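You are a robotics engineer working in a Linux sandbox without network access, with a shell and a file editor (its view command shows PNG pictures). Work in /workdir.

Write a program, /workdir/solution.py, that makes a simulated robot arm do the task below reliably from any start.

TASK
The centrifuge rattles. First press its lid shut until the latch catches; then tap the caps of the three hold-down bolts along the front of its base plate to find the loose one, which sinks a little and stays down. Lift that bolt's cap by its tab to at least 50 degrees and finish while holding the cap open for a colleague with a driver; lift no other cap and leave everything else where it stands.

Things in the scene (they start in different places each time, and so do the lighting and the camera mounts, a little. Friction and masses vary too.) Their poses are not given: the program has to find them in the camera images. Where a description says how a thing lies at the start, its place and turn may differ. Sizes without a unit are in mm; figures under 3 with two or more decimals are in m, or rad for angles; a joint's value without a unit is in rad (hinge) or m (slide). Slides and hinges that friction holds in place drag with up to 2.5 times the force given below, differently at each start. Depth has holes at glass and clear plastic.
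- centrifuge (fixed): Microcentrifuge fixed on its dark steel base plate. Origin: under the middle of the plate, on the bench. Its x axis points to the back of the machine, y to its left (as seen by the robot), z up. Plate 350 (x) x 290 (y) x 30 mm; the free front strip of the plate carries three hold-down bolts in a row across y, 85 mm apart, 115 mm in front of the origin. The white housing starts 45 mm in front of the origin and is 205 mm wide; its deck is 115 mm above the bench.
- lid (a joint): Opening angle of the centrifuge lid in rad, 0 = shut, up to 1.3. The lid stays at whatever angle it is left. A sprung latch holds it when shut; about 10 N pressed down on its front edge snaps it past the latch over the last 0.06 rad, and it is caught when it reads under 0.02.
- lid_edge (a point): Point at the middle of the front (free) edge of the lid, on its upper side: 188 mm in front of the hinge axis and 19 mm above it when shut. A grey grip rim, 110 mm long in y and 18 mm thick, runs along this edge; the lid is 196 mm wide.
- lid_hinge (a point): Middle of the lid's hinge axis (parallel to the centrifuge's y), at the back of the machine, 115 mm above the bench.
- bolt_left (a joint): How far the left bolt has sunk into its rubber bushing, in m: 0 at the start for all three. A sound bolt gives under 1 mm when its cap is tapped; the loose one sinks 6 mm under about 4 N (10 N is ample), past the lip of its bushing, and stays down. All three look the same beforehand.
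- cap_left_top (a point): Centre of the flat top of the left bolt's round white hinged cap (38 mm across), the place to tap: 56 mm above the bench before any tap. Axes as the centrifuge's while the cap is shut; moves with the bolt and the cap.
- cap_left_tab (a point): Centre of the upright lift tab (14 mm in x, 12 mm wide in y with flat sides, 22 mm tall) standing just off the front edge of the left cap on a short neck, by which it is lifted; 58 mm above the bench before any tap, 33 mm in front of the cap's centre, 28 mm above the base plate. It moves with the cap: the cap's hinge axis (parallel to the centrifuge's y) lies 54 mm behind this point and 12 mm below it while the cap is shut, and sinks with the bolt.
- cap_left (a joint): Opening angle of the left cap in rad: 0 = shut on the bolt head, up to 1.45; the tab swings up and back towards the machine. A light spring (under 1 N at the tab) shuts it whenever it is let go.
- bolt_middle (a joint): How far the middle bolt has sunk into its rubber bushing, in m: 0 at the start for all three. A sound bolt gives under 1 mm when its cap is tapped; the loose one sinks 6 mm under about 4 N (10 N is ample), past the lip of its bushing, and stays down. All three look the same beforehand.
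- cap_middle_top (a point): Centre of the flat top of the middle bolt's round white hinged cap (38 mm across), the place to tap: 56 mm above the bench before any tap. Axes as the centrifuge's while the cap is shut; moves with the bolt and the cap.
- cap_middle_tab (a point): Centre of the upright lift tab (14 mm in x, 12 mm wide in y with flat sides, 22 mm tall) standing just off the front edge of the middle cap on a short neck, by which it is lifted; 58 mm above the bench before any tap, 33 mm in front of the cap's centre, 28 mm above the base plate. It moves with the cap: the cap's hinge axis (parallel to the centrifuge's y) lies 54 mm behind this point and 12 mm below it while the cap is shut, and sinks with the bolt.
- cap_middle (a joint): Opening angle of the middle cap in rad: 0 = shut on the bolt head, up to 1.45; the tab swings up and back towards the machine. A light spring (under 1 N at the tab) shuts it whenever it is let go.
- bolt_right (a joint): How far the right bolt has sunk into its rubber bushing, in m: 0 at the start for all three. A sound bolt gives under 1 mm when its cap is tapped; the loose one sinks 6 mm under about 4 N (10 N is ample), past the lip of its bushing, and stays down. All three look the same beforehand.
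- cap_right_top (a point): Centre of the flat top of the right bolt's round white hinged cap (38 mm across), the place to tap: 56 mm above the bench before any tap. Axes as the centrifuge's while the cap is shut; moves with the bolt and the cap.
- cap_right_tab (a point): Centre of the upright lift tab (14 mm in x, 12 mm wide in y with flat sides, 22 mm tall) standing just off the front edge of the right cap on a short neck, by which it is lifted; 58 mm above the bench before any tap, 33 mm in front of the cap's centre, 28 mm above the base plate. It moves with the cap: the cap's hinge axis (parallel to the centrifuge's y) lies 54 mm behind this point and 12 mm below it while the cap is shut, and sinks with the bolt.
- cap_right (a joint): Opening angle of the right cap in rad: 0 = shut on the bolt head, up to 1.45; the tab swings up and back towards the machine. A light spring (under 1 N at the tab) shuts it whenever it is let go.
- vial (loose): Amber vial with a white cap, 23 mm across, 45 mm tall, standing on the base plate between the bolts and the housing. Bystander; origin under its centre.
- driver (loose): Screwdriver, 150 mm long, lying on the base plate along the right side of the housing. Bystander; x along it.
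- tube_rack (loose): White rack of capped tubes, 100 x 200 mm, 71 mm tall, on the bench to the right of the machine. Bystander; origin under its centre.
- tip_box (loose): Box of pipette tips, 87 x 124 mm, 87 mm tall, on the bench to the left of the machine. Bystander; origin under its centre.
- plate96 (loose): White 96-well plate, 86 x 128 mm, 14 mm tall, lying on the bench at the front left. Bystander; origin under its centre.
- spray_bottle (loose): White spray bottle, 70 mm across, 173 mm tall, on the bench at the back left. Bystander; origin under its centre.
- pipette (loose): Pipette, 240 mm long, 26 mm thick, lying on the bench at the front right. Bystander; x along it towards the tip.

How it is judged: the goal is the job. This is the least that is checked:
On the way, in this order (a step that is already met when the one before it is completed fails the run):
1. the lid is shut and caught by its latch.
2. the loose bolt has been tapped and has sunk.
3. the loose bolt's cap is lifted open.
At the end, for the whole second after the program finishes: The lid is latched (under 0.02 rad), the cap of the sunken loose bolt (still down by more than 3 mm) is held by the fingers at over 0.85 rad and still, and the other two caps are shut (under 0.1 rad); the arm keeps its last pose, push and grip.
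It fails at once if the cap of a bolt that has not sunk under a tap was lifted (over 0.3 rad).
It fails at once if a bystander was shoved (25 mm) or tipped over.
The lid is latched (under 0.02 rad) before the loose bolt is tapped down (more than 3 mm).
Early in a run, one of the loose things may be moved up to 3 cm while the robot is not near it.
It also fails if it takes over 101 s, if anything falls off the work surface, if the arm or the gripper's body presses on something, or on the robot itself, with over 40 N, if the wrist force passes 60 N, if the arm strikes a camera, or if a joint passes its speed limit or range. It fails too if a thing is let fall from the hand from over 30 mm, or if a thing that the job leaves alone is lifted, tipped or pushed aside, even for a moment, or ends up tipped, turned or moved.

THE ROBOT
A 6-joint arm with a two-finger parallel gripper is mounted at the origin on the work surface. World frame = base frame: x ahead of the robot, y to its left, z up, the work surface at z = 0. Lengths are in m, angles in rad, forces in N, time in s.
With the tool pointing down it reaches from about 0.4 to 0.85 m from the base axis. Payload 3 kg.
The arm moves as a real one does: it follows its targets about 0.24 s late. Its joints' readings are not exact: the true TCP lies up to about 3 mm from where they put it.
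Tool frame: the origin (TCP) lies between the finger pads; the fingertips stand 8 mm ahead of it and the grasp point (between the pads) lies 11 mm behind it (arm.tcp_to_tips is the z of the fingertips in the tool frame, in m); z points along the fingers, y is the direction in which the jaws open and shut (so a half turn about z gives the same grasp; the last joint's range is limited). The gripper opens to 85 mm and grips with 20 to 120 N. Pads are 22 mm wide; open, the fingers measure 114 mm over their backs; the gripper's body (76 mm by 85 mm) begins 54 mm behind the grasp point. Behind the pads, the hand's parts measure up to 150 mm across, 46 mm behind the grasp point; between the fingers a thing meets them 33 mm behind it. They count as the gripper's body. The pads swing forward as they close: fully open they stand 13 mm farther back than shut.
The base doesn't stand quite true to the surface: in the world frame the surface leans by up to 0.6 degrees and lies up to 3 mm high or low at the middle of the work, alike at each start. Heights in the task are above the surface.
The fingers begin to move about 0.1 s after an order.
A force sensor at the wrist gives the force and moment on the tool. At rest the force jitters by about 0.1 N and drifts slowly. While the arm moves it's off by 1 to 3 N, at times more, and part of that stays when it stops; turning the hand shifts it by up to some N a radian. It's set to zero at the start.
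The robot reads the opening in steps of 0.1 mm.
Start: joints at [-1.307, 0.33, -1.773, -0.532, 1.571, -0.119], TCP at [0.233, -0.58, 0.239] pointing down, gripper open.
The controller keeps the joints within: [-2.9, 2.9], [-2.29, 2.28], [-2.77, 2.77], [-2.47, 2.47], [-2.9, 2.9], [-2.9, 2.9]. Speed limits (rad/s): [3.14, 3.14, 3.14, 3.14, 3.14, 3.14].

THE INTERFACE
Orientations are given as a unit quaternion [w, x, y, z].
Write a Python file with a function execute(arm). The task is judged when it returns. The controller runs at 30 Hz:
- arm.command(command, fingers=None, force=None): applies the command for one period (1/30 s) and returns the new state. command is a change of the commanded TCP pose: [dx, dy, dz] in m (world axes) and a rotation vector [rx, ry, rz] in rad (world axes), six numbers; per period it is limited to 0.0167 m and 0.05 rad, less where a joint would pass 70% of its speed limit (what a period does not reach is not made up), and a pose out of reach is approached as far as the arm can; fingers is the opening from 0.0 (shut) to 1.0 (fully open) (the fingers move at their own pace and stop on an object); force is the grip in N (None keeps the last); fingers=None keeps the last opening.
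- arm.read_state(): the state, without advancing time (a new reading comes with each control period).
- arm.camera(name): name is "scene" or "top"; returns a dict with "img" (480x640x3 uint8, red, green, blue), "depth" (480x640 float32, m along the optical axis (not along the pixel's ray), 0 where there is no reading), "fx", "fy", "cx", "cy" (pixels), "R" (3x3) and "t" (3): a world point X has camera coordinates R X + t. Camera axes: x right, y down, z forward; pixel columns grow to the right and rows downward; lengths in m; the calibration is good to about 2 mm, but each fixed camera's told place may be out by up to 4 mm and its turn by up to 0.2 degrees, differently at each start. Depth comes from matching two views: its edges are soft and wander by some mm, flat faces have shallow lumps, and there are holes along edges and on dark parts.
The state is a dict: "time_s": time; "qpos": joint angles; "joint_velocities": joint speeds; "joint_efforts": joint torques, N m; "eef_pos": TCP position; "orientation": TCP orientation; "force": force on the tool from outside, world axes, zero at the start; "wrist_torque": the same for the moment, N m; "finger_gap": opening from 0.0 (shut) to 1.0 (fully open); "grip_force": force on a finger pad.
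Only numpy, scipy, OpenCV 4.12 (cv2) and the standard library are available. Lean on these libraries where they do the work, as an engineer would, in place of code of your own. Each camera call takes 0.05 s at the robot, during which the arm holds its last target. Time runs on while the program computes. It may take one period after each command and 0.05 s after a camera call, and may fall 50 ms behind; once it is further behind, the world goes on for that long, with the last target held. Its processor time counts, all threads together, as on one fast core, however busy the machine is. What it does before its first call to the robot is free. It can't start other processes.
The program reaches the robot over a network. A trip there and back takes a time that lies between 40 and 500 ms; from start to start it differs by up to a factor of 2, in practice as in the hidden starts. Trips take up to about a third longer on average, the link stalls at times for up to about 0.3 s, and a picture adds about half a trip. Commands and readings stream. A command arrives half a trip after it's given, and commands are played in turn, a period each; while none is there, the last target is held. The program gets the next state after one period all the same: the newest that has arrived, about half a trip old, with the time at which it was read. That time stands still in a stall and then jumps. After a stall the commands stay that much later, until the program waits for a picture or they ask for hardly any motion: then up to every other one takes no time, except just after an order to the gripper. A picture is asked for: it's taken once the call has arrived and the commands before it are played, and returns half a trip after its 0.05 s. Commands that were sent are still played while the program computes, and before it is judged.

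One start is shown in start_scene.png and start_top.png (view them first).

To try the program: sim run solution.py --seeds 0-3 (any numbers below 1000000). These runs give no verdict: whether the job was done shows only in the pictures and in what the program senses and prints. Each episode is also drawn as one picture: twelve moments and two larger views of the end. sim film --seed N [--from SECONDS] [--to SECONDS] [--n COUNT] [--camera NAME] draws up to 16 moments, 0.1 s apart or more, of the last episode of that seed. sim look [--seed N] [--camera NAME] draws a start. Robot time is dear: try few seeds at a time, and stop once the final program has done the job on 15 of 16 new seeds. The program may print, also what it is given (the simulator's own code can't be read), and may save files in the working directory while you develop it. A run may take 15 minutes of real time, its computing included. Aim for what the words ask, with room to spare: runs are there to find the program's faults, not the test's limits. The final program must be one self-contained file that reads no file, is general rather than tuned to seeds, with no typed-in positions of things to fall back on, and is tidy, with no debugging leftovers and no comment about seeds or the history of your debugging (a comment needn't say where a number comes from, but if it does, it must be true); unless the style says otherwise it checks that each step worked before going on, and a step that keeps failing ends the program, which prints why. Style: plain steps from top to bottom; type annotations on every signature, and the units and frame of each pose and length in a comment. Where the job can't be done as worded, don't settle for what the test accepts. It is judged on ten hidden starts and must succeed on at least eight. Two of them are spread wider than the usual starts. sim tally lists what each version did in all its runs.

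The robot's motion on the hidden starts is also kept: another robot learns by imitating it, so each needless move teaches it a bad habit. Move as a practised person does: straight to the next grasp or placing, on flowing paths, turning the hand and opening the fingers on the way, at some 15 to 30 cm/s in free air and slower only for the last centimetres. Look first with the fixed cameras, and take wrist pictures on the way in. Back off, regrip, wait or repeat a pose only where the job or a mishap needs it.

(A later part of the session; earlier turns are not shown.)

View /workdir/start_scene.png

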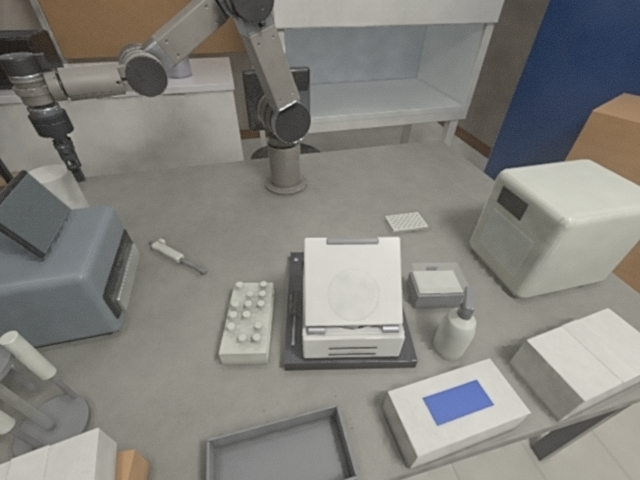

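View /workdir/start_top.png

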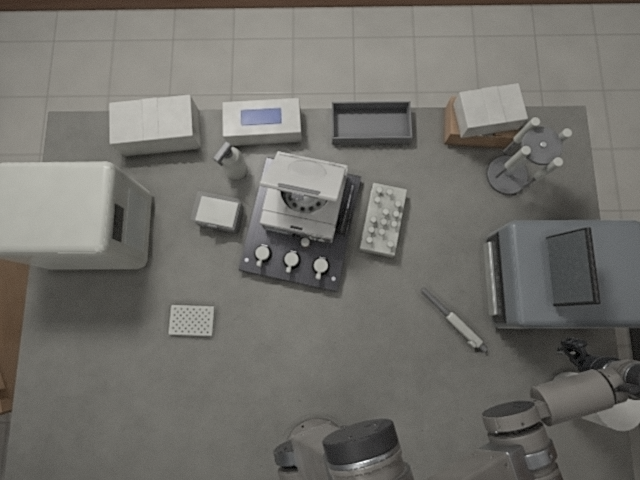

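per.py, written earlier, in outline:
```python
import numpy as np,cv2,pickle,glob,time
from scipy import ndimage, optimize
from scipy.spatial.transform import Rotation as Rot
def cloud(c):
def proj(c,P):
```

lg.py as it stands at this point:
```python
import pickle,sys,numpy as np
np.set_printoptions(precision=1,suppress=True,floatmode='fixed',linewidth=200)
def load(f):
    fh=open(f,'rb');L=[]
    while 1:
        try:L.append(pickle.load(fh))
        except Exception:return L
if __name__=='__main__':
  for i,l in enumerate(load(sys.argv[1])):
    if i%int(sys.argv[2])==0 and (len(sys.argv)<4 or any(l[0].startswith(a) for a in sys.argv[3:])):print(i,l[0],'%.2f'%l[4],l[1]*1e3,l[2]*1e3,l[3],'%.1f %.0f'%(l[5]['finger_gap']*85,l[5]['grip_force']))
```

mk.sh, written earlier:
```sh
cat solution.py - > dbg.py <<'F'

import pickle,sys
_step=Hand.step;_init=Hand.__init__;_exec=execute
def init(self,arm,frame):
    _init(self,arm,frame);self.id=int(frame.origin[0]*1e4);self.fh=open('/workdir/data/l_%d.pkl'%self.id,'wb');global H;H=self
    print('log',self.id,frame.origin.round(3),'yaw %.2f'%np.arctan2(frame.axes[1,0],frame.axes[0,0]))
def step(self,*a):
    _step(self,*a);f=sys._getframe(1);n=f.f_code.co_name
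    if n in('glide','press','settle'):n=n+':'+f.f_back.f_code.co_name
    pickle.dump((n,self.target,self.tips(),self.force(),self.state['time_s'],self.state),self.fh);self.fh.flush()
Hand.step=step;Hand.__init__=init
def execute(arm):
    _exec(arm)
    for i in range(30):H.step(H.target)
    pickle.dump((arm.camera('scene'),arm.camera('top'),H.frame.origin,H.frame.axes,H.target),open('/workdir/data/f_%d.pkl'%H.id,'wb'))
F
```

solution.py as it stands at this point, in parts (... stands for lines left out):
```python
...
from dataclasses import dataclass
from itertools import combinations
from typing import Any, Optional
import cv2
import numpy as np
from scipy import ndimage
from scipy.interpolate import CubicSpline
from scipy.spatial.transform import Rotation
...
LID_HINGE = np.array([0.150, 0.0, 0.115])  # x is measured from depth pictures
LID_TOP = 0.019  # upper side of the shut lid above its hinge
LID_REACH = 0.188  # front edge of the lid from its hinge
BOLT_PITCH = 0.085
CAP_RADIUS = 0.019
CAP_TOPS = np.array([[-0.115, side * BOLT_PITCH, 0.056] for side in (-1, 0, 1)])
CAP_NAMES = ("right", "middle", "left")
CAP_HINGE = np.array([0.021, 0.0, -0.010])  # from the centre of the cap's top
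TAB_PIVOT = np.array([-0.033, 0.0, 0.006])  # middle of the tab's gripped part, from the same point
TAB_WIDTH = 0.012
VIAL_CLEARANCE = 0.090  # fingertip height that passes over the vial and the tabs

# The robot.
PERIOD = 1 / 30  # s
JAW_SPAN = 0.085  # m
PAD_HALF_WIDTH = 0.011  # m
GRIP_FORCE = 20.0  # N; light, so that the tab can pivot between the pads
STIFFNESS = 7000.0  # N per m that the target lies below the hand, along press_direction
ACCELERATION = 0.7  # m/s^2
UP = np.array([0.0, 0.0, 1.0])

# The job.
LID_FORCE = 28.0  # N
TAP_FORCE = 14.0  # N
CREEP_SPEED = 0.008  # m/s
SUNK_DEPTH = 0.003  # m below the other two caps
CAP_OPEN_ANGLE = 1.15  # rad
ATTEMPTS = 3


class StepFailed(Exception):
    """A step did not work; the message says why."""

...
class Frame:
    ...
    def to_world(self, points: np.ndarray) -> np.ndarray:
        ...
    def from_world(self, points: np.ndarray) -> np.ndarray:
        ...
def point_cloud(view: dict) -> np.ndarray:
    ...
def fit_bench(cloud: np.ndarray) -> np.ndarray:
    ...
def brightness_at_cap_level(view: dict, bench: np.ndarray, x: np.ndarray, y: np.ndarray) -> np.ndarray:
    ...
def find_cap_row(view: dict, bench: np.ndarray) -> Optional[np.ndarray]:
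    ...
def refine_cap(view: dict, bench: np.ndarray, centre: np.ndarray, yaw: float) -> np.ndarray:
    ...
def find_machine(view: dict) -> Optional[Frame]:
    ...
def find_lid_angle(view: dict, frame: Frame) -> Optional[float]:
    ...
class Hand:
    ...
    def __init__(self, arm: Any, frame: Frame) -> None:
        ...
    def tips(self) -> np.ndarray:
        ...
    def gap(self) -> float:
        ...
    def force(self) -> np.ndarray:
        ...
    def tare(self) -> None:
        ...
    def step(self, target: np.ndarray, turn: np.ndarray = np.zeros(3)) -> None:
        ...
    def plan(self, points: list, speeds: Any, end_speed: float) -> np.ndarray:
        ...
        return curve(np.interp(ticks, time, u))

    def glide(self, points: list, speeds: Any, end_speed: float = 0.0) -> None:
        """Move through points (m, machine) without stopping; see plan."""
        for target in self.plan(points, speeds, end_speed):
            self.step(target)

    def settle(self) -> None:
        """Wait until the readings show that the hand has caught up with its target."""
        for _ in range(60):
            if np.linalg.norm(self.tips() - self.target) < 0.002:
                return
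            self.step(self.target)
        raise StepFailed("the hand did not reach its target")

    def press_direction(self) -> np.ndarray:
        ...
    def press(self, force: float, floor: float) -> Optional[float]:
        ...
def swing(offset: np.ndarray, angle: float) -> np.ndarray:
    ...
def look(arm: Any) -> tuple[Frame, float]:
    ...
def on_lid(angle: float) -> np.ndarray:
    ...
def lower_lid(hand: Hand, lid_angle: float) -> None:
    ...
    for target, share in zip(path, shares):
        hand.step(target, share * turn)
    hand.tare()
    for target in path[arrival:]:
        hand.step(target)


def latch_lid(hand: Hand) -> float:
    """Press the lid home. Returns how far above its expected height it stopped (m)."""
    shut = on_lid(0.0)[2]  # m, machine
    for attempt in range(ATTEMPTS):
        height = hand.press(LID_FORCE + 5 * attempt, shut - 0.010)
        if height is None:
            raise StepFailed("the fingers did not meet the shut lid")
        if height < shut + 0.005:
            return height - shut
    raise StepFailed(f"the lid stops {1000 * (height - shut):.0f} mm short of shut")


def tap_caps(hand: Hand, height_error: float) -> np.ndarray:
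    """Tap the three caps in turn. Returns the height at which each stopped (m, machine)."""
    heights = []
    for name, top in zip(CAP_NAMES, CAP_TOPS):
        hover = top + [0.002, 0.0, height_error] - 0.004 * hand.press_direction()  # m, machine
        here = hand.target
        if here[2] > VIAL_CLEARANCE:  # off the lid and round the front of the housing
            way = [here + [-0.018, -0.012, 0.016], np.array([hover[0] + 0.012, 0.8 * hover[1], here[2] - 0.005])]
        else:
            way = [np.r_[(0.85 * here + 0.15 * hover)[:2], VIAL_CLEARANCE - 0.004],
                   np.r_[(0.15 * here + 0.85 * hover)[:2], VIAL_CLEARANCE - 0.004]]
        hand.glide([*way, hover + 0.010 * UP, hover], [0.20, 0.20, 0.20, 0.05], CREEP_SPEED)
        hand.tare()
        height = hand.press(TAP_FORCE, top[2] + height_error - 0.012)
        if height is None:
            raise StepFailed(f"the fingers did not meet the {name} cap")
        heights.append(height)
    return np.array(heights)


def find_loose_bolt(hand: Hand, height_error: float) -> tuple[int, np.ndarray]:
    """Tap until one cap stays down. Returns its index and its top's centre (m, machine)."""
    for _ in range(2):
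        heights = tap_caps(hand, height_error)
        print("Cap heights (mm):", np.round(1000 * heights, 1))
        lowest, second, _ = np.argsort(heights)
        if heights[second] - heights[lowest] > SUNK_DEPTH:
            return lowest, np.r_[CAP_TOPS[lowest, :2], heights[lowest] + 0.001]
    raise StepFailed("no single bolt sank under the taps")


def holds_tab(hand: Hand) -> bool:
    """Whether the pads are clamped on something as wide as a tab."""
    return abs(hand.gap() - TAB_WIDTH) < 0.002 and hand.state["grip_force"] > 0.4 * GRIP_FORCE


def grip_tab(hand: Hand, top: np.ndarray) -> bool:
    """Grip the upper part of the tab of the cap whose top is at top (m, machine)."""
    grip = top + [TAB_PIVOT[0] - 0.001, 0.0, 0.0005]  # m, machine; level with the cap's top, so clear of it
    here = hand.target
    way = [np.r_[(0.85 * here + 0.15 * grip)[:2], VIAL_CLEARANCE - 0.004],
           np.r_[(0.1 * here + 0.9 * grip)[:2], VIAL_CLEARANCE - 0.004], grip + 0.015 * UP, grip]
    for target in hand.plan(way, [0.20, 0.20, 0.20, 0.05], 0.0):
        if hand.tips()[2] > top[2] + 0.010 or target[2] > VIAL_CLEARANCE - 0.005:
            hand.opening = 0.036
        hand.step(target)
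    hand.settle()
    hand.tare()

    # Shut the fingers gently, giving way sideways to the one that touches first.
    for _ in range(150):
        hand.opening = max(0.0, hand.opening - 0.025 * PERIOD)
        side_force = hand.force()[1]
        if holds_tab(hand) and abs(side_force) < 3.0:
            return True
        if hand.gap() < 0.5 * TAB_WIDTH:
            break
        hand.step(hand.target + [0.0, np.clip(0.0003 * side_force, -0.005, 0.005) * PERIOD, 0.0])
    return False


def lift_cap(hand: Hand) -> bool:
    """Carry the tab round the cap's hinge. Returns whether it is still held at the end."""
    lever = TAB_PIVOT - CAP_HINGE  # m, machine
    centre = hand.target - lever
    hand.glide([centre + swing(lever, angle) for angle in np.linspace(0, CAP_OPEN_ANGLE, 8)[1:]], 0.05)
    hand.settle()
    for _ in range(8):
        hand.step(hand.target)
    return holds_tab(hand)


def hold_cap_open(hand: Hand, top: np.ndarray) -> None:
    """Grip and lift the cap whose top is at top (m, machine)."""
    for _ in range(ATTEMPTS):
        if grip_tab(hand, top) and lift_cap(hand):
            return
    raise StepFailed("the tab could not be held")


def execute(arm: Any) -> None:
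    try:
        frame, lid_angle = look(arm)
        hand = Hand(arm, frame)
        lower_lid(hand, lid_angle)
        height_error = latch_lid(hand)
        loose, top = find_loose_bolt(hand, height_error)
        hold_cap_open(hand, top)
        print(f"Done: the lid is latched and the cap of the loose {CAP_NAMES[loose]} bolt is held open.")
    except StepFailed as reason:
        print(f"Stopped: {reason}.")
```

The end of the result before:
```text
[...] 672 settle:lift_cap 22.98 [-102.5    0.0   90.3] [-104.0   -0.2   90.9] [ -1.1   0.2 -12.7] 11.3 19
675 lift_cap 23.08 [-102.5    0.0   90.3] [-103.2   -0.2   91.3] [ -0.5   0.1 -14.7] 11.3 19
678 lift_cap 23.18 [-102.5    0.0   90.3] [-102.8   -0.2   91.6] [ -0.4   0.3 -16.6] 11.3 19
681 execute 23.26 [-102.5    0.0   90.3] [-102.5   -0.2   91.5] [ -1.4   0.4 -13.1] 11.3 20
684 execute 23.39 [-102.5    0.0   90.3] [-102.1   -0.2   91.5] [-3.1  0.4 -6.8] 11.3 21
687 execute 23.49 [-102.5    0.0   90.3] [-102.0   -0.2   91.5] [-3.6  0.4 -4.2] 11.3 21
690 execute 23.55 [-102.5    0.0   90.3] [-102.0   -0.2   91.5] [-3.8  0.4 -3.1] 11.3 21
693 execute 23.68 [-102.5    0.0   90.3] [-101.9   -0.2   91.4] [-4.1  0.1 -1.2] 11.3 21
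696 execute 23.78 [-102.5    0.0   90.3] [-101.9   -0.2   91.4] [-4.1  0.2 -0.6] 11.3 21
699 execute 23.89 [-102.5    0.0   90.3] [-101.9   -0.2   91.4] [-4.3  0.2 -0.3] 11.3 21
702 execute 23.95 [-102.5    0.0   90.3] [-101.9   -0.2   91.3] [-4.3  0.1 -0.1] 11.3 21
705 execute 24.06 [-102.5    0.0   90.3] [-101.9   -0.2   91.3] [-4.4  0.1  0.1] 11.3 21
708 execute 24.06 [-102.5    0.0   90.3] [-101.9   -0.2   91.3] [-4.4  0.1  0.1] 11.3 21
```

```bash
cd /workdir; cat > fin.py <<'E'
import pickle,sys,cv2,numpy as np
from per import proj
T=[]
for i in sys.argv[1:]:
    sc,top,O,A,t=pickle.load(open('data/f_%s.pkl'%i,'rb'))
    u,v=proj(sc,O+A@np.array([-.09,0,.09]));u=int(u);v=int(v)
    im=cv2.resize(sc['img'][v-45:v+30,u-56:u+56,::-1],None,fx=4,fy=4,interpolation=cv2.INTER_CUBIC);cv2.putText(im,i,(5,20),0,.7,(0,255,255),2);T.append(im)
while len(T)%4:T.append(T[0]*0)
cv2.imwrite('a.png',np.vstack([np.hstack(T[i:i+4]) for i in range(0,len(T),4)]))
E
python3 fin.py 6018; sim film --seed 0 --from 20 --to 24 --n 4 --camera side
```

View /workdir/pics/film_12_0.png

View /workdir/a.png

```text
refused: cameras: scene, top
```

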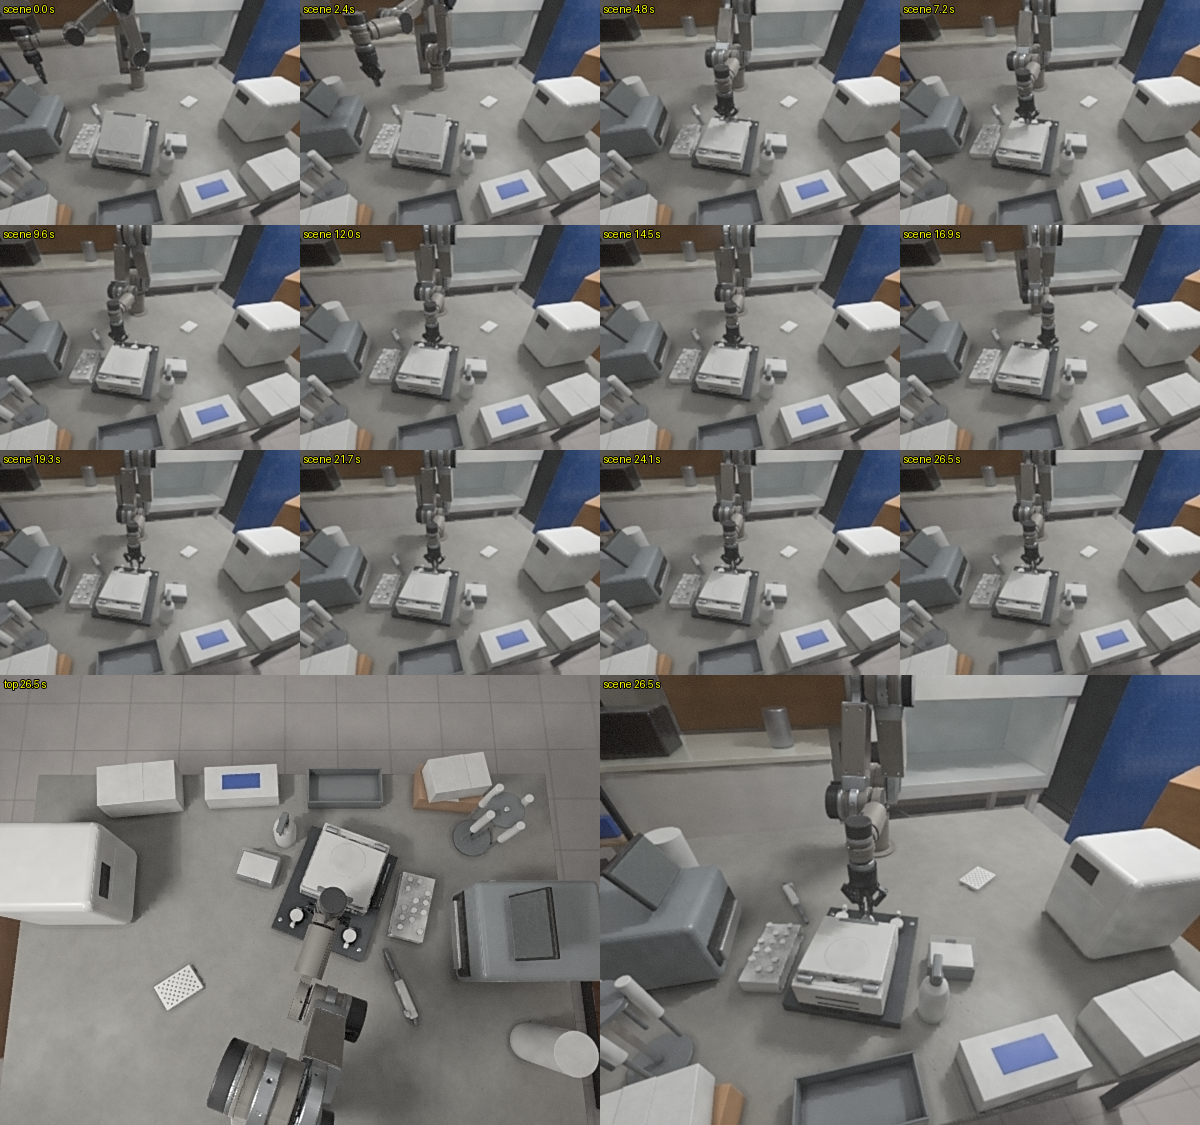

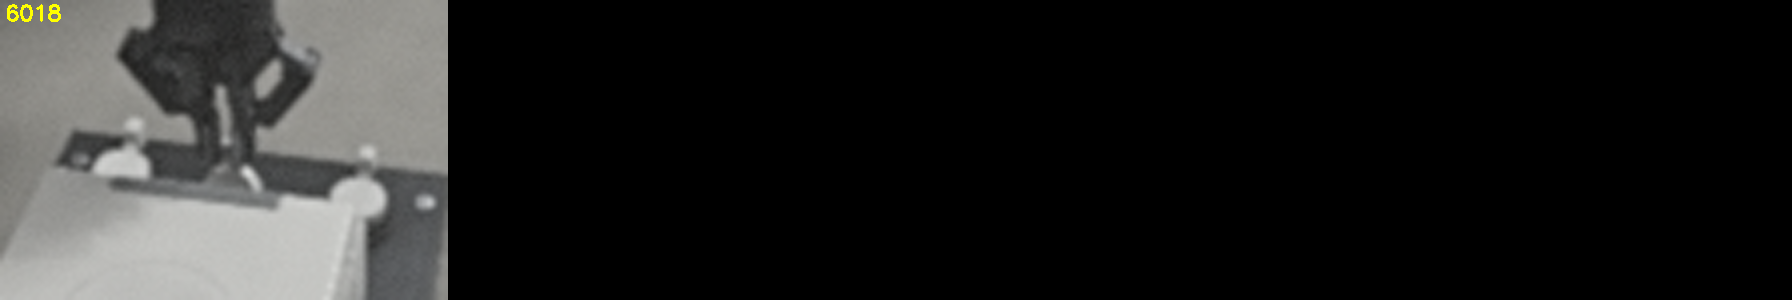

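```bash
cd /workdir; python3 - <<'E'
s=open('solution.py').read()
a=s.index("def latch_lid");b=s.index("def execute")
s=s[:a]+'''def latch_lid(hand: Hand) -> float:
    """Press the lid past its latch and home. Returns how far above its expected height it stopped (m)."""
    shut = on_lid(0.0)[2]  # m, machine
    for attempt in range(ATTEMPTS):
        height = hand.press(LATCH_FORCE + 4 * attempt, shut + 0.002)
        if height is None:  # past the latch: a lighter press finds the deck
            height = hand.press(TAP_FORCE, shut - 0.010)
        if height is None:
            raise StepFailed("the fingers did not meet the shut lid")
        if height < shut + 0.006:
            return height - shut
    raise StepFailed(f"the lid stops {1000 * (height - shut):.0f} mm short of shut")


def hop(start: np.ndarray, goal: np.ndarray) -> list:
    """Points (m, machine) that lead up from start, over what stands between, and down on to goal."""
    if start[2] > VIAL_CLEARANCE:  # off the lid and round the front of the housing
        over = [start + [0.0, 0.0, 0.013], start + [-0.028, 0.25 * goal[1], 0.024],
                np.array([goal[0] + 0.008, 0.9 * goal[1], start[2] - 0.015])]
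    elif abs(goal[1] - start[1]) > BOLT_PITCH / 2:  # to another bolt
        over = [np.r_[(start + share * (goal - start))[:2], VIAL_CLEARANCE] for share in (0.18, 0.85)]
    else:  # over this cap's own tab
        over = [np.r_[(start + goal)[:2] / 2, goal[2] + 0.028]]
    return [*over, goal + 0.010 * UP, goal]


def descent_speeds(points: list) -> list:
    """Speed limits (m/s) for a hop: brisk, and slow on the last leg."""
    return [0.20] * (len(points) - 1) + [0.04]


def tap_caps(hand: Hand, height_error: float) -> np.ndarray:
    """Tap the three caps in turn. Returns the height at which each stopped (m, machine)."""
    heights = []
    for name, top in zip(CAP_NAMES, CAP_TOPS):
        touch = top + [0.003, 0.0, height_error]  # m, machine; a little away from the tab
        points = hop(hand.target, touch)
        hand.glide(points, descent_speeds(points), CREEP_SPEED)
        hand.tare()
        height = hand.press(TAP_FORCE, touch[2] - 0.012)
        if height is None:
            raise StepFailed(f"the fingers did not meet the {name} cap")
        heights.append(height)
    return np.array(heights)


def find_loose_bolt(hand: Hand, height_error: float) -> tuple[int, np.ndarray]:
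    """Tap until one cap stays down. Returns its index and its top's centre (m, machine)."""
    for _ in range(2):
        heights = tap_caps(hand, height_error)
        print("Tapped heights of the right, middle and left cap (mm):", np.round(1000 * heights, 1))
        lowest, second, _ = np.argsort(heights)
        if heights[second] - heights[lowest] > SUNK_DEPTH:
            return lowest, np.r_[CAP_TOPS[lowest, :2], heights[lowest] + 0.001]
    raise StepFailed("no single bolt sank under the taps")


def holds_tab(hand: Hand) -> bool:
    """Whether the pads are clamped on something as wide as a tab."""
    return abs(hand.gap() - TAB_WIDTH) < 0.002 and hand.state["grip_force"] > 0.4 * GRIP_FORCE


def grip_tab(hand: Hand, top: np.ndarray) -> bool:
    """Grip the upper part of the tab of the cap whose top is at top (m, machine)."""
    grip = top + [TAB_PIVOT[0] - 0.001, 0.0, 0.0]  # m, machine; level with the cap's top, so clear of it
    points = hop(hand.target, grip)
    for tick, target in enumerate(hand.plan(points, descent_speeds(points), 0.0)):
        if tick * PERIOD > 0.25:  # s; by then the fingers are leaving the last cap
            hand.opening = TAB_OPENING
        hand.step(target)
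    hand.settle()
    hand.tare()

    # Shut the fingers gently, giving way sideways to the one that touches first.
    for _ in range(180):
        hand.opening = max(0.0, hand.opening - 0.025 * PERIOD)
        side_force = hand.force()[1]
        if holds_tab(hand) and abs(side_force) < 4.0:
            return True
        if hand.gap() < 0.5 * TAB_WIDTH:
            break
        give = np.clip(0.0003 * side_force, -0.005, 0.005)  # m/s
        hand.step(hand.target + [0.0, give * PERIOD, 0.0])
    return False


def lift_cap(hand: Hand) -> bool:
    """Carry the tab round the cap's hinge. Returns whether it is still held once the arm is at rest."""
    lever = TAB_PIVOT - CAP_HINGE  # m, machine
    centre = hand.target - lever  # m, machine
    arc = [centre + swing(lever, angle) for angle in np.linspace(0, CAP_OPEN_ANGLE, 13)[1:]]
    hand.glide(arc, [0.02] + [0.04] * 10 + [0.02])
    hand.settle()
    hand.hold(0.6)
    return holds_tab(hand)


def hold_cap_open(hand: Hand, top: np.ndarray) -> None:
    """Grip and lift the cap whose top is at top (m, machine)."""
    for _ in range(ATTEMPTS):
        if grip_tab(hand, top) and lift_cap(hand):
            return
        hand.opening = TAB_OPENING
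        hand.hold(0.5)
    raise StepFailed("the tab could not be held")


'''+s[b:]
s=s.replace("LID_FORCE = 28.0  # N","LATCH_FORCE = 28.0  # N; the most that is first allowed for passing the latch")
s=s.replace("VIAL_CLEARANCE = 0.090","VIAL_CLEARANCE = 0.086")
s=s.replace("CAP_OPEN_ANGLE =","TAB_OPENING = 0.036  # m between the pads on the way to the tab\nCAP_OPEN_ANGLE =")
s=s.replace("if start[2] > VIAL_CLEARANCE:  # off","if start[2] > LID_HINGE[2]:  # off")
s=s.replace('''    def settle(self)''','''    def hold(self, seconds: float) -> None:
        """Keep the present target."""
        for _ in range(round(seconds / PERIOD)):
            self.step(self.target)

    def settle(self)''')
open('solution.py','w').write(s)
s=open('mk.sh').read()
s=s.replace("'settle')","'settle','hold')")
s=s.replace("'wb'))\nF","""'wb'))
    if PROBE:
        lever=TAB_PIVOT-CAP_HINGE;c=H.target-swing(lever,CAP_OPEN_ANGLE)
        for a in np.arange(CAP_OPEN_ANGLE,1.62,.003):
            H.step(c+swing(lever,a))
F
echo "PROBE=${1:-0}" >> dbg.py""")
open('mk.sh','w').write(s)
E
cat > sm.py <<'E'
from lg import *
for i in sys.argv[1:]:
    L=load('data/l_%s.pkl'%i);T=np.array([l[0] for l in L]);P=np.array([l[2] for l in L])*1e3;C=np.array([l[1] for l in L])*1e3;F=np.array([l[3] for l in L]);t=np.array([l[4] for l in L]);N=np.linalg.norm(F,axis=1)
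    m=np.char.endswith(T,'latch_lid');h=P[m][-1,2]
    g=np.where(T=='grip_tab')[0];lf=np.char.endswith(T,'lift_cap');e=np.where(lf)[0][-1];cl=np.where(T=='settle:grip_tab')[0][-1]
    tp=np.where(np.char.endswith(T,'tap_caps'))[0]
    print(i,'lid h %.1f latchpk %.0f lidpk %.0f tappk %.0f | dy %.1f Fy %.0f tgrip %.1f | liftpk %.0f'%(h-134,F[:tp[0]][P[:tp[0],2]>h+4,2].max(),N[:tp[0]+25].max(),N[tp[0]+25:cl].max(),C[g[-1],1]-C[cl,1],abs(F[cl:g[-1],1]).max(),t[g[-1]]-t[cl],N[lf].max()),'end',F[e],'gap %.1f'%(L[e][5]['finger_gap']*85),'drift %.2f'%np.linalg.norm(P[e+30]-P[e]),'T %.1f'%t[e],'q',np.array([l[5]['qpos'] for l in L])[:,2].min().round(2))
    if len(L)>e+60:
        lever=np.array([-54,16]);a0=np.arctan2(16,54);c=C[e][[0,2]]-56.3*np.array([-np.cos(a0+1.15),np.sin(a0+1.15)])
        a=np.arctan2(P[:,2]-c[1],c[0]-P[:,0])-a0
        print('   ',' '.join('%.2f:%.0f'%(a[k],F[k,0]) for k in range(e+30,len(L),9)))
E
sh mk.sh 1; sim run dbg.py --seeds 1-4 | tee o.txt; python3 sm.py $(awk '/ log /{print $2}' o.txt)
```

```text
seed 1: ran (37.55 s, 0.5 s of it while the program computed)
  peaks (forces smoothed over 0.04 s; joint_speed as a share of its limit): {'wrist_N': 30.47, 'joint_speed': 0.24}
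  printed:
    log 6079 [0.608 0.128 0.003] yaw -0.16
    Tapped heights of the right, middle and left cap (mm): [48.7 54.5 54.2]
    Stopped: the hand did not reach its target.
seed 2: ran (33.71 s, 0.28 s of it while the program computed)
  peaks (forces smoothed over 0.04 s; joint_speed as a share of its limit): {'wrist_N': 29.32, 'joint_speed': 0.22}
  printed:
    log 6229 [ 0.623 -0.015  0.   ] yaw -0.11
    Stopped: the fingers did not meet the left cap.
seed 3: ran (36.71 s, 0.47 s of it while the program computed)
  peaks (forces smoothed over 0.04 s; joint_speed as a share of its limit): {'wrist_N': 31.36, 'joint_speed': 0.24}
  printed:
    log 5841 [ 0.584 -0.033 -0.001] yaw -0.17
    Tapped heights of the right, middle and left cap (mm): [56.4 50.7 57. ]
    Stopped: the hand did not reach its target.
seed 4: ran (35.67 s, 0.37 s of it while the program computed)
  peaks (forces smoothed over 0.04 s; joint_speed as a share of its limit): {'wrist_N': 34.23, 'joint_speed': 0.22}
  printed:
    log 6183 [ 0.618  0.113 -0.   ] yaw -0.05
    Tapped heights of the right, middle and left cap (mm): [51.4 57.5 57.5]
    Stopped: the hand did not reach its target.
seed 1 drawn, picture: /workdir/pics/film_16_1.png
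seed 2 drawn, picture: /workdir/pics/film_16_2.png
seed 3 drawn, picture: /workdir/pics/film_16_3.png
seed 4 drawn, picture: /workdir/pics/film_16_4.png
4 run
6079 lid h -0.7 latchpk 17 lidpk 23 tappk 26 | dy -4.1 Fy 19 tgrip 2.3 | liftpk 31 end [-6.2  3.8  1.3] gap 11.3 drift 0.00 T 28.7 q -2.52
    1.08:-6 1.08:-6 1.08:-6 1.11:-4 1.19:-3 1.23:-5 1.26:-5 1.29:-6 1.32:-6 1.35:-6 1.37:-6 1.40:-6 1.43:-5 1.45:-5 1.48:-5 1.51:-5 1.53:-5 1.56:-4
Traceback (most recent call last):
  File "/workdir/sm.py", line 5, in <module>
    g=np.where(T=='grip_tab')[0];lf=np.char.endswith(T,'lift_cap');e=np.where(lf)[0][-1];cl=np.where(T=='settle:grip_tab')[0][-1]
                                                                     ~~~~~~~~~~~~~~~^^^^
IndexError: index -1 is out of bounds for axis 0 with size 0
```

```bash
cd /workdir; python3 lg.py data/l_6079.pkl 5 grip glide:lift settle:lift| tail -62; echo; python3 lg.py data/l_6229.pkl 5 press:tap | sed -n '18,52p'; python3 lg.py data/l_5841.pkl 4 glide:lift settle:lift;python3 lg.py data/l_6183.pkl 8 glide:lift settle:lift; python3 fin.py 6079 6229 5841 6183
```

View /workdir/a.png

```text
570 grip_tab 20.34 [-115.5   82.2   53.3] [-111.9   84.7   54.2] [ 6.0  3.4 14.4] 0.0 7
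575 grip_tab 20.55 [-117.6   72.0   71.1] [-111.9   84.7   54.1] [ 5.8  3.4 15.5] 0.0 8
580 grip_tab 20.69 [-122.6   46.9   88.5] [-112.0   84.6   54.1] [ 6.6  3.6 16.3] 0.0 8
585 grip_tab 20.88 [-128.9   15.5   94.9] [-115.2   83.1   55.0] [5.4 2.4 8.5] 0.0 0
590 grip_tab 21.05 [-135.3  -16.6   95.2] [-118.8   75.1   67.5] [ 0.0 -0.0 -0.5] 14.5 0
595 grip_tab 21.22 [-141.7  -48.3   90.1] [-121.6   57.1   81.6] [-0.5 -0.1 -0.9] 35.8 0
600 grip_tab 21.37 [-147.1  -75.6   75.3] [-126.2   32.7   89.7] [ 0.2 -0.3 -0.1] 36.0 0
605 grip_tab 21.52 [-149.0  -84.8   60.4] [-133.1    4.7   91.2] [-0.4 -0.2 -1.3] 36.0 0
610 grip_tab 21.72 [-149.1  -85.5   53.8] [-140.2  -32.9   88.5] [ 0.4 -0.5  0.9] 36.0 0
635 grip_tab 22.53 [-149.0  -85.0   49.7] [-148.9  -85.0   51.3] [-0.3  0.0  0.1] 36.0 0
640 grip_tab 22.66 [-149.0  -85.0   49.7] [-148.9  -85.4   50.7] [-0.3  0.1  0.2] 36.0 0
645 grip_tab 22.88 [-149.0  -85.0   49.7] [-148.9  -85.3   50.4] [-0.0  0.3  0.0] 36.0 0
650 grip_tab 23.05 [-149.0  -85.0   49.7] [-148.9  -85.3   50.3] [-0.1  0.3  0.1] 32.0 0
655 grip_tab 23.20 [-149.0  -85.0   49.7] [-148.9  -85.3   50.3] [-0.1  0.3  0.2] 29.4 0
660 grip_tab 23.38 [-149.0  -84.9   49.7] [-148.9  -85.3   50.3] [-0.1  0.3  0.2] 24.8 0
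665 grip_tab 23.55 [-149.0  -84.9   49.7] [-148.9  -85.3   50.3] [0.0 0.3 0.2] 20.7 0
670 grip_tab 23.71 [-149.0  -84.9   49.7] [-148.9  -85.4   50.3] [-1.5 -2.6  0.9] 17.0 2
675 grip_tab 23.87 [-149.0  -85.3   49.7] [-149.1  -86.2   50.1] [ -6.2 -15.9   4.5] 13.1 9
680 grip_tab 24.04 [-149.0  -86.1   49.7] [-149.1  -86.8   50.0] [ -6.4 -17.8   5.2] 11.3 21
685 grip_tab 24.22 [-149.0  -87.0   49.7] [-149.1  -86.8   50.0] [ -6.7 -17.6   5.3] 11.3 21
690 grip_tab 24.36 [-149.0  -87.8   49.7] [-149.0  -86.9   50.0] [ -8.0 -15.9   5.8] 11.3 21
695 grip_tab 24.53 [-149.0  -88.5   49.7] [-149.2  -87.3   49.9] [ -5.7 -11.1   5.3] 11.3 21
700 grip_tab 24.69 [-149.0  -89.0   49.7] [-149.1  -87.7   50.0] [-5.8 -5.7  5.0] 11.3 21
705 glide:lift_cap 24.88 [-148.5  -89.1   51.3] [-149.1  -88.0   50.1] [-4.3 -1.8  4.4] 11.3 21
710 glide:lift_cap 24.99 [-147.4  -89.1   54.4] [-149.1  -88.1   50.1] [-4.0  0.3  4.0] 11.3 21
715 glide:lift_cap 25.22 [-144.8  -89.1   60.0] [-149.1  -88.4   50.1] [-3.5  3.7  4.0] 11.3 21
720 glide:lift_cap 25.31 [-141.4  -89.1   65.7] [-149.1  -88.4   50.1] [-4.8  4.3  4.5] 11.3 21
725 glide:lift_cap 25.53 [-137.3  -89.1   70.9] [-149.4  -88.9   52.2] [18.7  7.2 -8.7] 11.3 20
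730 glide:lift_cap 25.71 [-132.6  -89.1   75.6] [-148.2  -89.1   56.2] [ 15.8   8.2 -10.1] 11.3 19
735 glide:lift_cap 25.87 [-127.4  -89.1   79.8] [-146.3  -89.1   60.4] [ 5.7  8.1 -7.0] 11.3 20
740 glide:lift_cap 26.05 [-121.8  -89.1   83.3] [-143.4  -88.9   65.0] [-5.7  6.2 -1.0] 11.3 20
745 glide:lift_cap 26.17 [-115.8  -89.1   86.1] [-140.8  -88.9   68.0] [-13.6   5.5   3.9] 11.3 21
750 glide:lift_cap 26.38 [-109.5  -89.1   88.1] [-134.4  -88.8   73.6] [-18.8   4.5  11.4] 11.3 22
755 glide:lift_cap 26.54 [-105.4  -89.1   89.0] [-129.0  -88.7   77.4] [-22.4   3.6  18.6] 11.3 24
760 glide:lift_cap 26.71 [-102.5  -89.1   89.5] [-123.1  -88.7   80.6] [-20.9   3.2  21.5] 11.3 25
765 settle:lift_cap 26.80 [-102.5  -89.1   89.5] [-119.6  -88.6   82.2] [-19.8   2.6  23.5] 11.3 25
770 settle:lift_cap 27.05 [-102.5  -89.1   89.5] [-111.3  -88.7   85.5] [-13.9   3.3  17.9] 11.3 25
775 settle:lift_cap 27.22 [-102.5  -89.1   89.5] [-108.0  -88.7   86.8] [-8.3  3.3  8.0] 11.3 24
780 settle:lift_cap 27.36 [-102.5  -89.1   89.5] [-106.8  -88.8   87.3] [-6.4  3.7  3.1] 11.3 23
785 settle:lift_cap 27.56 [-102.5  -89.1   89.5] [-106.3  -88.8   87.5] [-5.9  3.8  1.4] 11.3 23
790 settle:lift_cap 27.67 [-102.5  -89.1   89.5] [-106.2  -88.8   87.5] [-6.0  3.8  1.2] 11.3 23
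795 settle:lift_cap 27.86 [-102.5  -89.1   89.5] [-106.2  -88.8   87.5] [-6.1  3.9  1.3] 11.3 23
800 settle:lift_cap 28.03 [-102.5  -89.1   89.5] [-106.2  -88.8   87.5] [-6.2  3.9  1.4] 11.3 23
805 settle:lift_cap 28.20 [-102.5  -89.1   89.5] [-106.2  -88.8   87.5] [-6.2  3.9  1.3] 11.3 23
810 settle:lift_cap 28.35 [-102.5  -89.1   89.5] [-106.2  -88.8   87.5] [-6.2  3.9  1.4] 11.3 23
815 settle:lift_cap 28.55 [-102.5  -89.1   89.5] [-106.2  -88.8   87.5] [-6.1  3.8  1.3] 11.3 23
820 settle:lift_cap 28.71 [-102.5  -89.1   89.5] [-106.2  -88.8   87.5] [-6.2  3.8  1.3] 11.3 23

415 press:tap_caps 14.76 [-112.0   85.0   56.3] [-113.1   72.6   80.2] [-0.3  0.0 -0.5] 0.0 0
420 press:tap_caps 14.92 [-112.0   85.0   56.3] [-112.4   81.3   70.5] [-0.3 -0.3 -0.8] 0.0 0
425 press:tap_caps 15.12 [-112.0   85.0   56.3] [-112.2   84.4   61.3] [-0.3 -0.4 -0.5] 0.0 0
430 press:tap_caps 15.26 [-112.6   85.0   55.5] [-112.1   84.8   58.5] [-0.0 -0.5 -0.8] 0.0 0
435 press:tap_caps 15.45 [-113.5   84.9   54.2] [-112.0   84.7   57.3] [ 0.4 -0.5 -0.4] 0.0 0
440 press:tap_caps 15.59 [-114.3   84.8   53.1] [-111.9   84.7   57.0] [ 0.1 -0.4 -0.3] 0.0 0
445 press:tap_caps 15.78 [-114.5   84.8   52.8] [-111.5   84.9   56.7] [-1.7 -0.6  1.3] -0.0 1
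450 press:tap_caps 15.95 [-114.6   84.8   52.6] [-110.8   85.0   56.5] [-5.8 -1.4  5.5] -0.0 3
455 press:tap_caps 16.12 [-114.8   84.8   52.4] [-110.4   85.1   56.3] [-6.2 -1.6  5.8] -0.0 3
460 press:tap_caps 16.28 [-114.9   84.7   52.2] [-110.5   85.1   56.1] [-1.7 -1.2  6.1] -0.0 3
465 press:tap_caps 16.42 [-115.0   84.7   52.0] [-110.5   85.1   56.0] [-1.1 -1.1  6.7] -0.0 3
470 press:tap_caps 16.60 [-115.2   84.7   51.8] [-110.6   85.1   55.8] [ 0.6 -0.7  5.9] -0.0 3
475 press:tap_caps 16.77 [-115.2   84.7   51.7] [-110.6   85.0   55.7] [ 1.0 -0.8  6.5] -0.0 4
480 press:tap_caps 16.93 [-115.2   84.7   51.7] [-110.6   85.0   55.7] [ 1.3 -0.8  6.3] -0.0 3
485 press:tap_caps 17.10 [-115.4   84.7   51.5] [-110.7   85.0   55.5] [ 2.9 -0.4  5.3] -0.0 3
490 press:tap_caps 17.24 [-115.4   84.7   51.5] [-110.7   85.0   55.5] [ 2.9 -0.5  5.5] -0.0 3
495 press:tap_caps 17.41 [-115.4   84.7   51.5] [-110.7   85.0   55.4] [ 3.1 -0.4  5.9] -0.0 3
500 press:tap_caps 17.60 [-115.5   84.7   51.4] [-110.7   85.0   55.4] [ 3.4 -0.5  6.3] -0.0 4
505 press:tap_caps 17.77 [-115.5   84.7   51.4] [-110.7   85.0   55.4] [ 3.6 -0.5  6.4] -0.0 4
510 press:tap_caps 17.90 [-115.5   84.7   51.4] [-110.7   85.0   55.4] [ 3.5 -0.5  6.6] -0.0 4
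515 press:tap_caps 18.10 [-115.5   84.7   51.3] [-110.7   85.0   55.3] [ 3.8 -0.4  6.2] -0.0 3
520 press:tap_caps 18.28 [-115.6   84.7   51.2] [-110.8   85.0   55.2] [5.2 0.0 5.1] -0.0 3
525 press:tap_caps 18.42 [-115.6   84.7   51.2] [-110.8   85.0   55.2] [ 5.4 -0.0  5.1] -0.0 3
530 press:tap_caps 18.62 [-115.6   84.7   51.2] [-110.8   85.0   55.1] [5.7 0.0 5.6] -0.0 3
535 press:tap_caps 18.77 [-115.7   84.7   51.1] [-110.8   85.0   55.1] [6.4 0.1 6.1] -0.0 3
540 press:tap_caps 18.95 [-115.7   84.7   51.1] [-110.7   85.0   55.1] [ 3.6 -0.2  5.1] -0.0 3
545 press:tap_caps 18.97 [-115.7   84.7   51.1] [-110.7   85.0   55.1] [ 3.5 -0.2  5.2] -0.0 3
550 press:tap_caps 19.26 [-115.7   84.7   51.1] [-110.7   85.0   55.1] [ 2.3 -0.4  6.1] -0.0 3
555 press:tap_caps 19.46 [-115.7   84.7   51.1] [-110.7   85.0   55.1] [ 2.2 -0.4  6.2] -0.0 3
560 press:tap_caps 19.61 [-115.7   84.7   51.1] [-110.7   85.0   55.1] [ 2.1 -0.3  6.2] -0.0 3
565 press:tap_caps 19.77 [-115.7   84.7   51.1] [-110.7   85.0   55.1] [ 2.0 -0.4  6.3] -0.0 3
570 press:tap_caps 19.93 [-115.7   84.7   51.1] [-110.7   85.0   55.1] [ 2.0 -0.5  6.2] -0.0 3
575 press:tap_caps 20.10 [-115.7   84.7   51.1] [-110.7   85.0   55.1] [ 2.1 -0.4  6.3] -0.0 3
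580 press:tap_caps 20.27 [-115.7   84.7   51.1] [-110.7   85.0   55.1] [ 2.0 -0.4  6.2] -0.0 3
585 press:tap_caps 20.44 [-115.7   84.7   51.1] [-110.7   85.0   55.1] [ 2.0 -0.4  6.3] -0.0 3
680 glide:lift_cap 23.93 [-148.3    8.2   53.9] [-149.3    4.2   52.3] [ 7.4  1.9 -0.5] 11.4 19
684 glide:lift_cap 24.05 [-147.4    8.2   56.4] [-149.4    4.3   52.3] [ 9.2  0.4 -1.0] 11.4 19
688 glide:lift_cap 24.20 [-145.4    8.2   60.8] [-149.4    4.4   52.3] [10.6 -0.9 -1.6] 11.4 19
692 glide:lift_cap 24.32 [-142.8    8.2   65.5] [-149.4    4.4   52.3] [10.4 -0.9 -1.5] 11.4 19
696 glide:lift_cap 24.46 [-139.8    8.2   69.8] [-149.7    4.5   52.3] [20.2 -0.7 -4.0] 11.3 19
700 glide:lift_cap 24.57 [-136.4    8.2   73.9] [-149.5    4.5   53.7] [17.6 -0.7 -6.2] 11.3 19
704 glide:lift_cap 24.74 [-132.6    8.2   77.6] [-148.4    4.5   57.1] [12.9 -0.0 -9.0] 11.3 20
708 glide:lift_cap 24.86 [-128.5    8.2   81.0] [-147.1    4.5   60.1] [ 5.4  0.8 -7.2] 11.3 20
712 glide:lift_cap 24.98 [-124.1    8.2   83.9] [-144.9    4.8   63.9] [-5.2 -1.8 -2.3] 11.3 20
716 glide:lift_cap 25.14 [-119.4    8.2   86.4] [-140.8    5.1   69.3] [-10.2  -5.6   1.8] 11.3 21
720 glide:lift_cap 25.23 [-114.6    8.2   88.5] [-138.3    5.1   71.9] [-9.7 -5.6  1.9] 11.3 21
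724 glide:lift_cap 25.38 [-109.5    8.2   90.1] [-134.1    5.1   75.7] [-9.4 -5.9  3.2] 11.3 21
728 glide:lift_cap 25.55 [-106.1    8.2   90.9] [-128.4    5.1   80.0] [-13.0  -5.8   9.0] 11.3 22
732 glide:lift_cap 25.68 [-103.5    8.2   91.3] [-123.6    5.1   82.8] [-13.1  -5.9  11.9] 11.3 22
736 settle:lift_cap 25.76 [-102.5    8.2   91.5] [-120.7    5.1   84.3] [-13.1  -5.1  12.7] 11.3 22
740 settle:lift_cap 25.94 [-102.5    8.2   91.5] [-113.8    5.1   87.2] [-10.7  -5.2  13.6] 11.3 23
744 settle:lift_cap 26.07 [-102.5    8.2   91.5] [-109.8    5.0   88.6] [-7.7 -4.7  7.2] 11.3 22
748 settle:lift_cap 26.21 [-102.5    8.2   91.5] [-107.0    5.0   89.7] [-3.8 -4.0 -0.8] 11.3 21
752 settle:lift_cap 26.35 [-102.5    8.2   91.5] [-105.4    5.0   90.3] [-2.6 -4.1 -5.9] 11.3 20
756 settle:lift_cap 26.48 [-102.5    8.2   91.5] [-104.8    5.0   90.6] [-2.7 -4.0 -5.9] 11.3 20
760 settle:lift_cap 26.56 [-102.5    8.2   91.5] [-104.6    5.0   90.6] [-2.9 -4.0 -5.9] 11.3 20
764 settle:lift_cap 26.74 [-102.5    8.2   91.5] [-104.5    5.0   90.7] [-3.0 -4.0 -5.9] 11.3 20
768 settle:lift_cap 26.83 [-102.5    8.2   91.5] [-104.5    5.0   90.7] [-3.1 -4.0 -5.9] 11.3 20
772 settle:lift_cap 27.02 [-102.5    8.2   91.5] [-104.5    5.0   90.7] [-3.2 -4.1 -5.8] 11.3 20
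776 settle:lift_cap 27.08 [-102.5    8.2   91.5] [-104.5    5.0   90.7] [-3.1 -4.2 -5.8] 11.3 20
780 settle:lift_cap 27.24 [-102.5    8.2   91.5] [-104.5    5.0   90.7] [-3.1 -4.2 -5.8] 11.3 20
784 settle:lift_cap 27.38 [-102.5    8.2   91.5] [-104.5    5.0   90.7] [-3.0 -4.0 -5.8] 11.3 20
788 settle:lift_cap 27.53 [-102.5    8.2   91.5] [-104.5    5.0   90.7] [-3.1 -4.1 -5.8] 11.3 20
792 settle:lift_cap 27.63 [-102.5    8.2   91.5] [-104.5    5.0   90.7] [-3.1 -4.1 -5.9] 11.3 20
664 glide:lift_cap 23.03 [-148.9  -77.6   52.8] [-149.2  -81.3   53.0] [2.3 3.2 0.8] 11.4 19
672 glide:lift_cap 23.30 [-147.0  -77.6   57.9] [-149.4  -80.8   53.0] [10.1 -3.7 -1.4] 11.3 19
680 glide:lift_cap 23.56 [-142.1  -77.6   67.3] [-149.7  -80.7   53.0] [18.3 -3.6 -2.9] 11.3 19
688 glide:lift_cap 23.83 [-135.5  -77.6   75.6] [-148.0  -80.7   58.3] [10.9 -2.8 -8.0] 11.3 19
696 glide:lift_cap 24.10 [-127.4  -77.6   82.5] [-143.1  -80.3   66.7] [-8.2 -6.3  0.7] 11.3 20
704 glide:lift_cap 24.37 [-118.2  -77.6   87.7] [-136.8  -80.2   73.8] [-15.2  -7.0   7.0] 11.3 22
712 glide:lift_cap 24.62 [-108.2  -77.6   91.2] [-128.7  -80.2   80.1] [-18.2  -6.6  13.8] 11.3 23
720 glide:lift_cap 24.88 [-102.8  -77.6   92.2] [-118.7  -80.2   85.6] [-15.6  -6.7  17.1] 11.3 24
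728 settle:lift_cap 25.14 [-102.5  -77.6   92.2] [-110.1  -80.2   89.3] [-6.4 -5.6  3.9] 11.3 22
736 settle:lift_cap 25.40 [-102.5  -77.6   92.2] [-105.7  -80.3   91.2] [-1.7 -5.4 -9.9] 11.3 21
744 settle:lift_cap 25.70 [-102.5  -77.6   92.2] [-104.7  -80.3   91.8] [-1.8 -5.3 -9.9] 11.3 21
752 settle:lift_cap 25.95 [-102.5  -77.6   92.2] [-104.6  -80.3   91.8] [-2.0 -5.3 -9.7] 11.3 21
760 settle:lift_cap 26.23 [-102.5  -77.6   92.2] [-104.6  -80.3   91.8] [-1.9 -5.2 -9.8] 11.3 21
768 settle:lift_cap 26.50 [-102.5  -77.6   92.2] [-104.6  -80.3   91.8] [-2.0 -5.2 -9.8] 11.3 21
776 settle:lift_cap 26.77 [-102.5  -77.6   92.2] [-104.6  -80.3   91.8] [-2.0 -5.3 -9.8] 11.3 21
```

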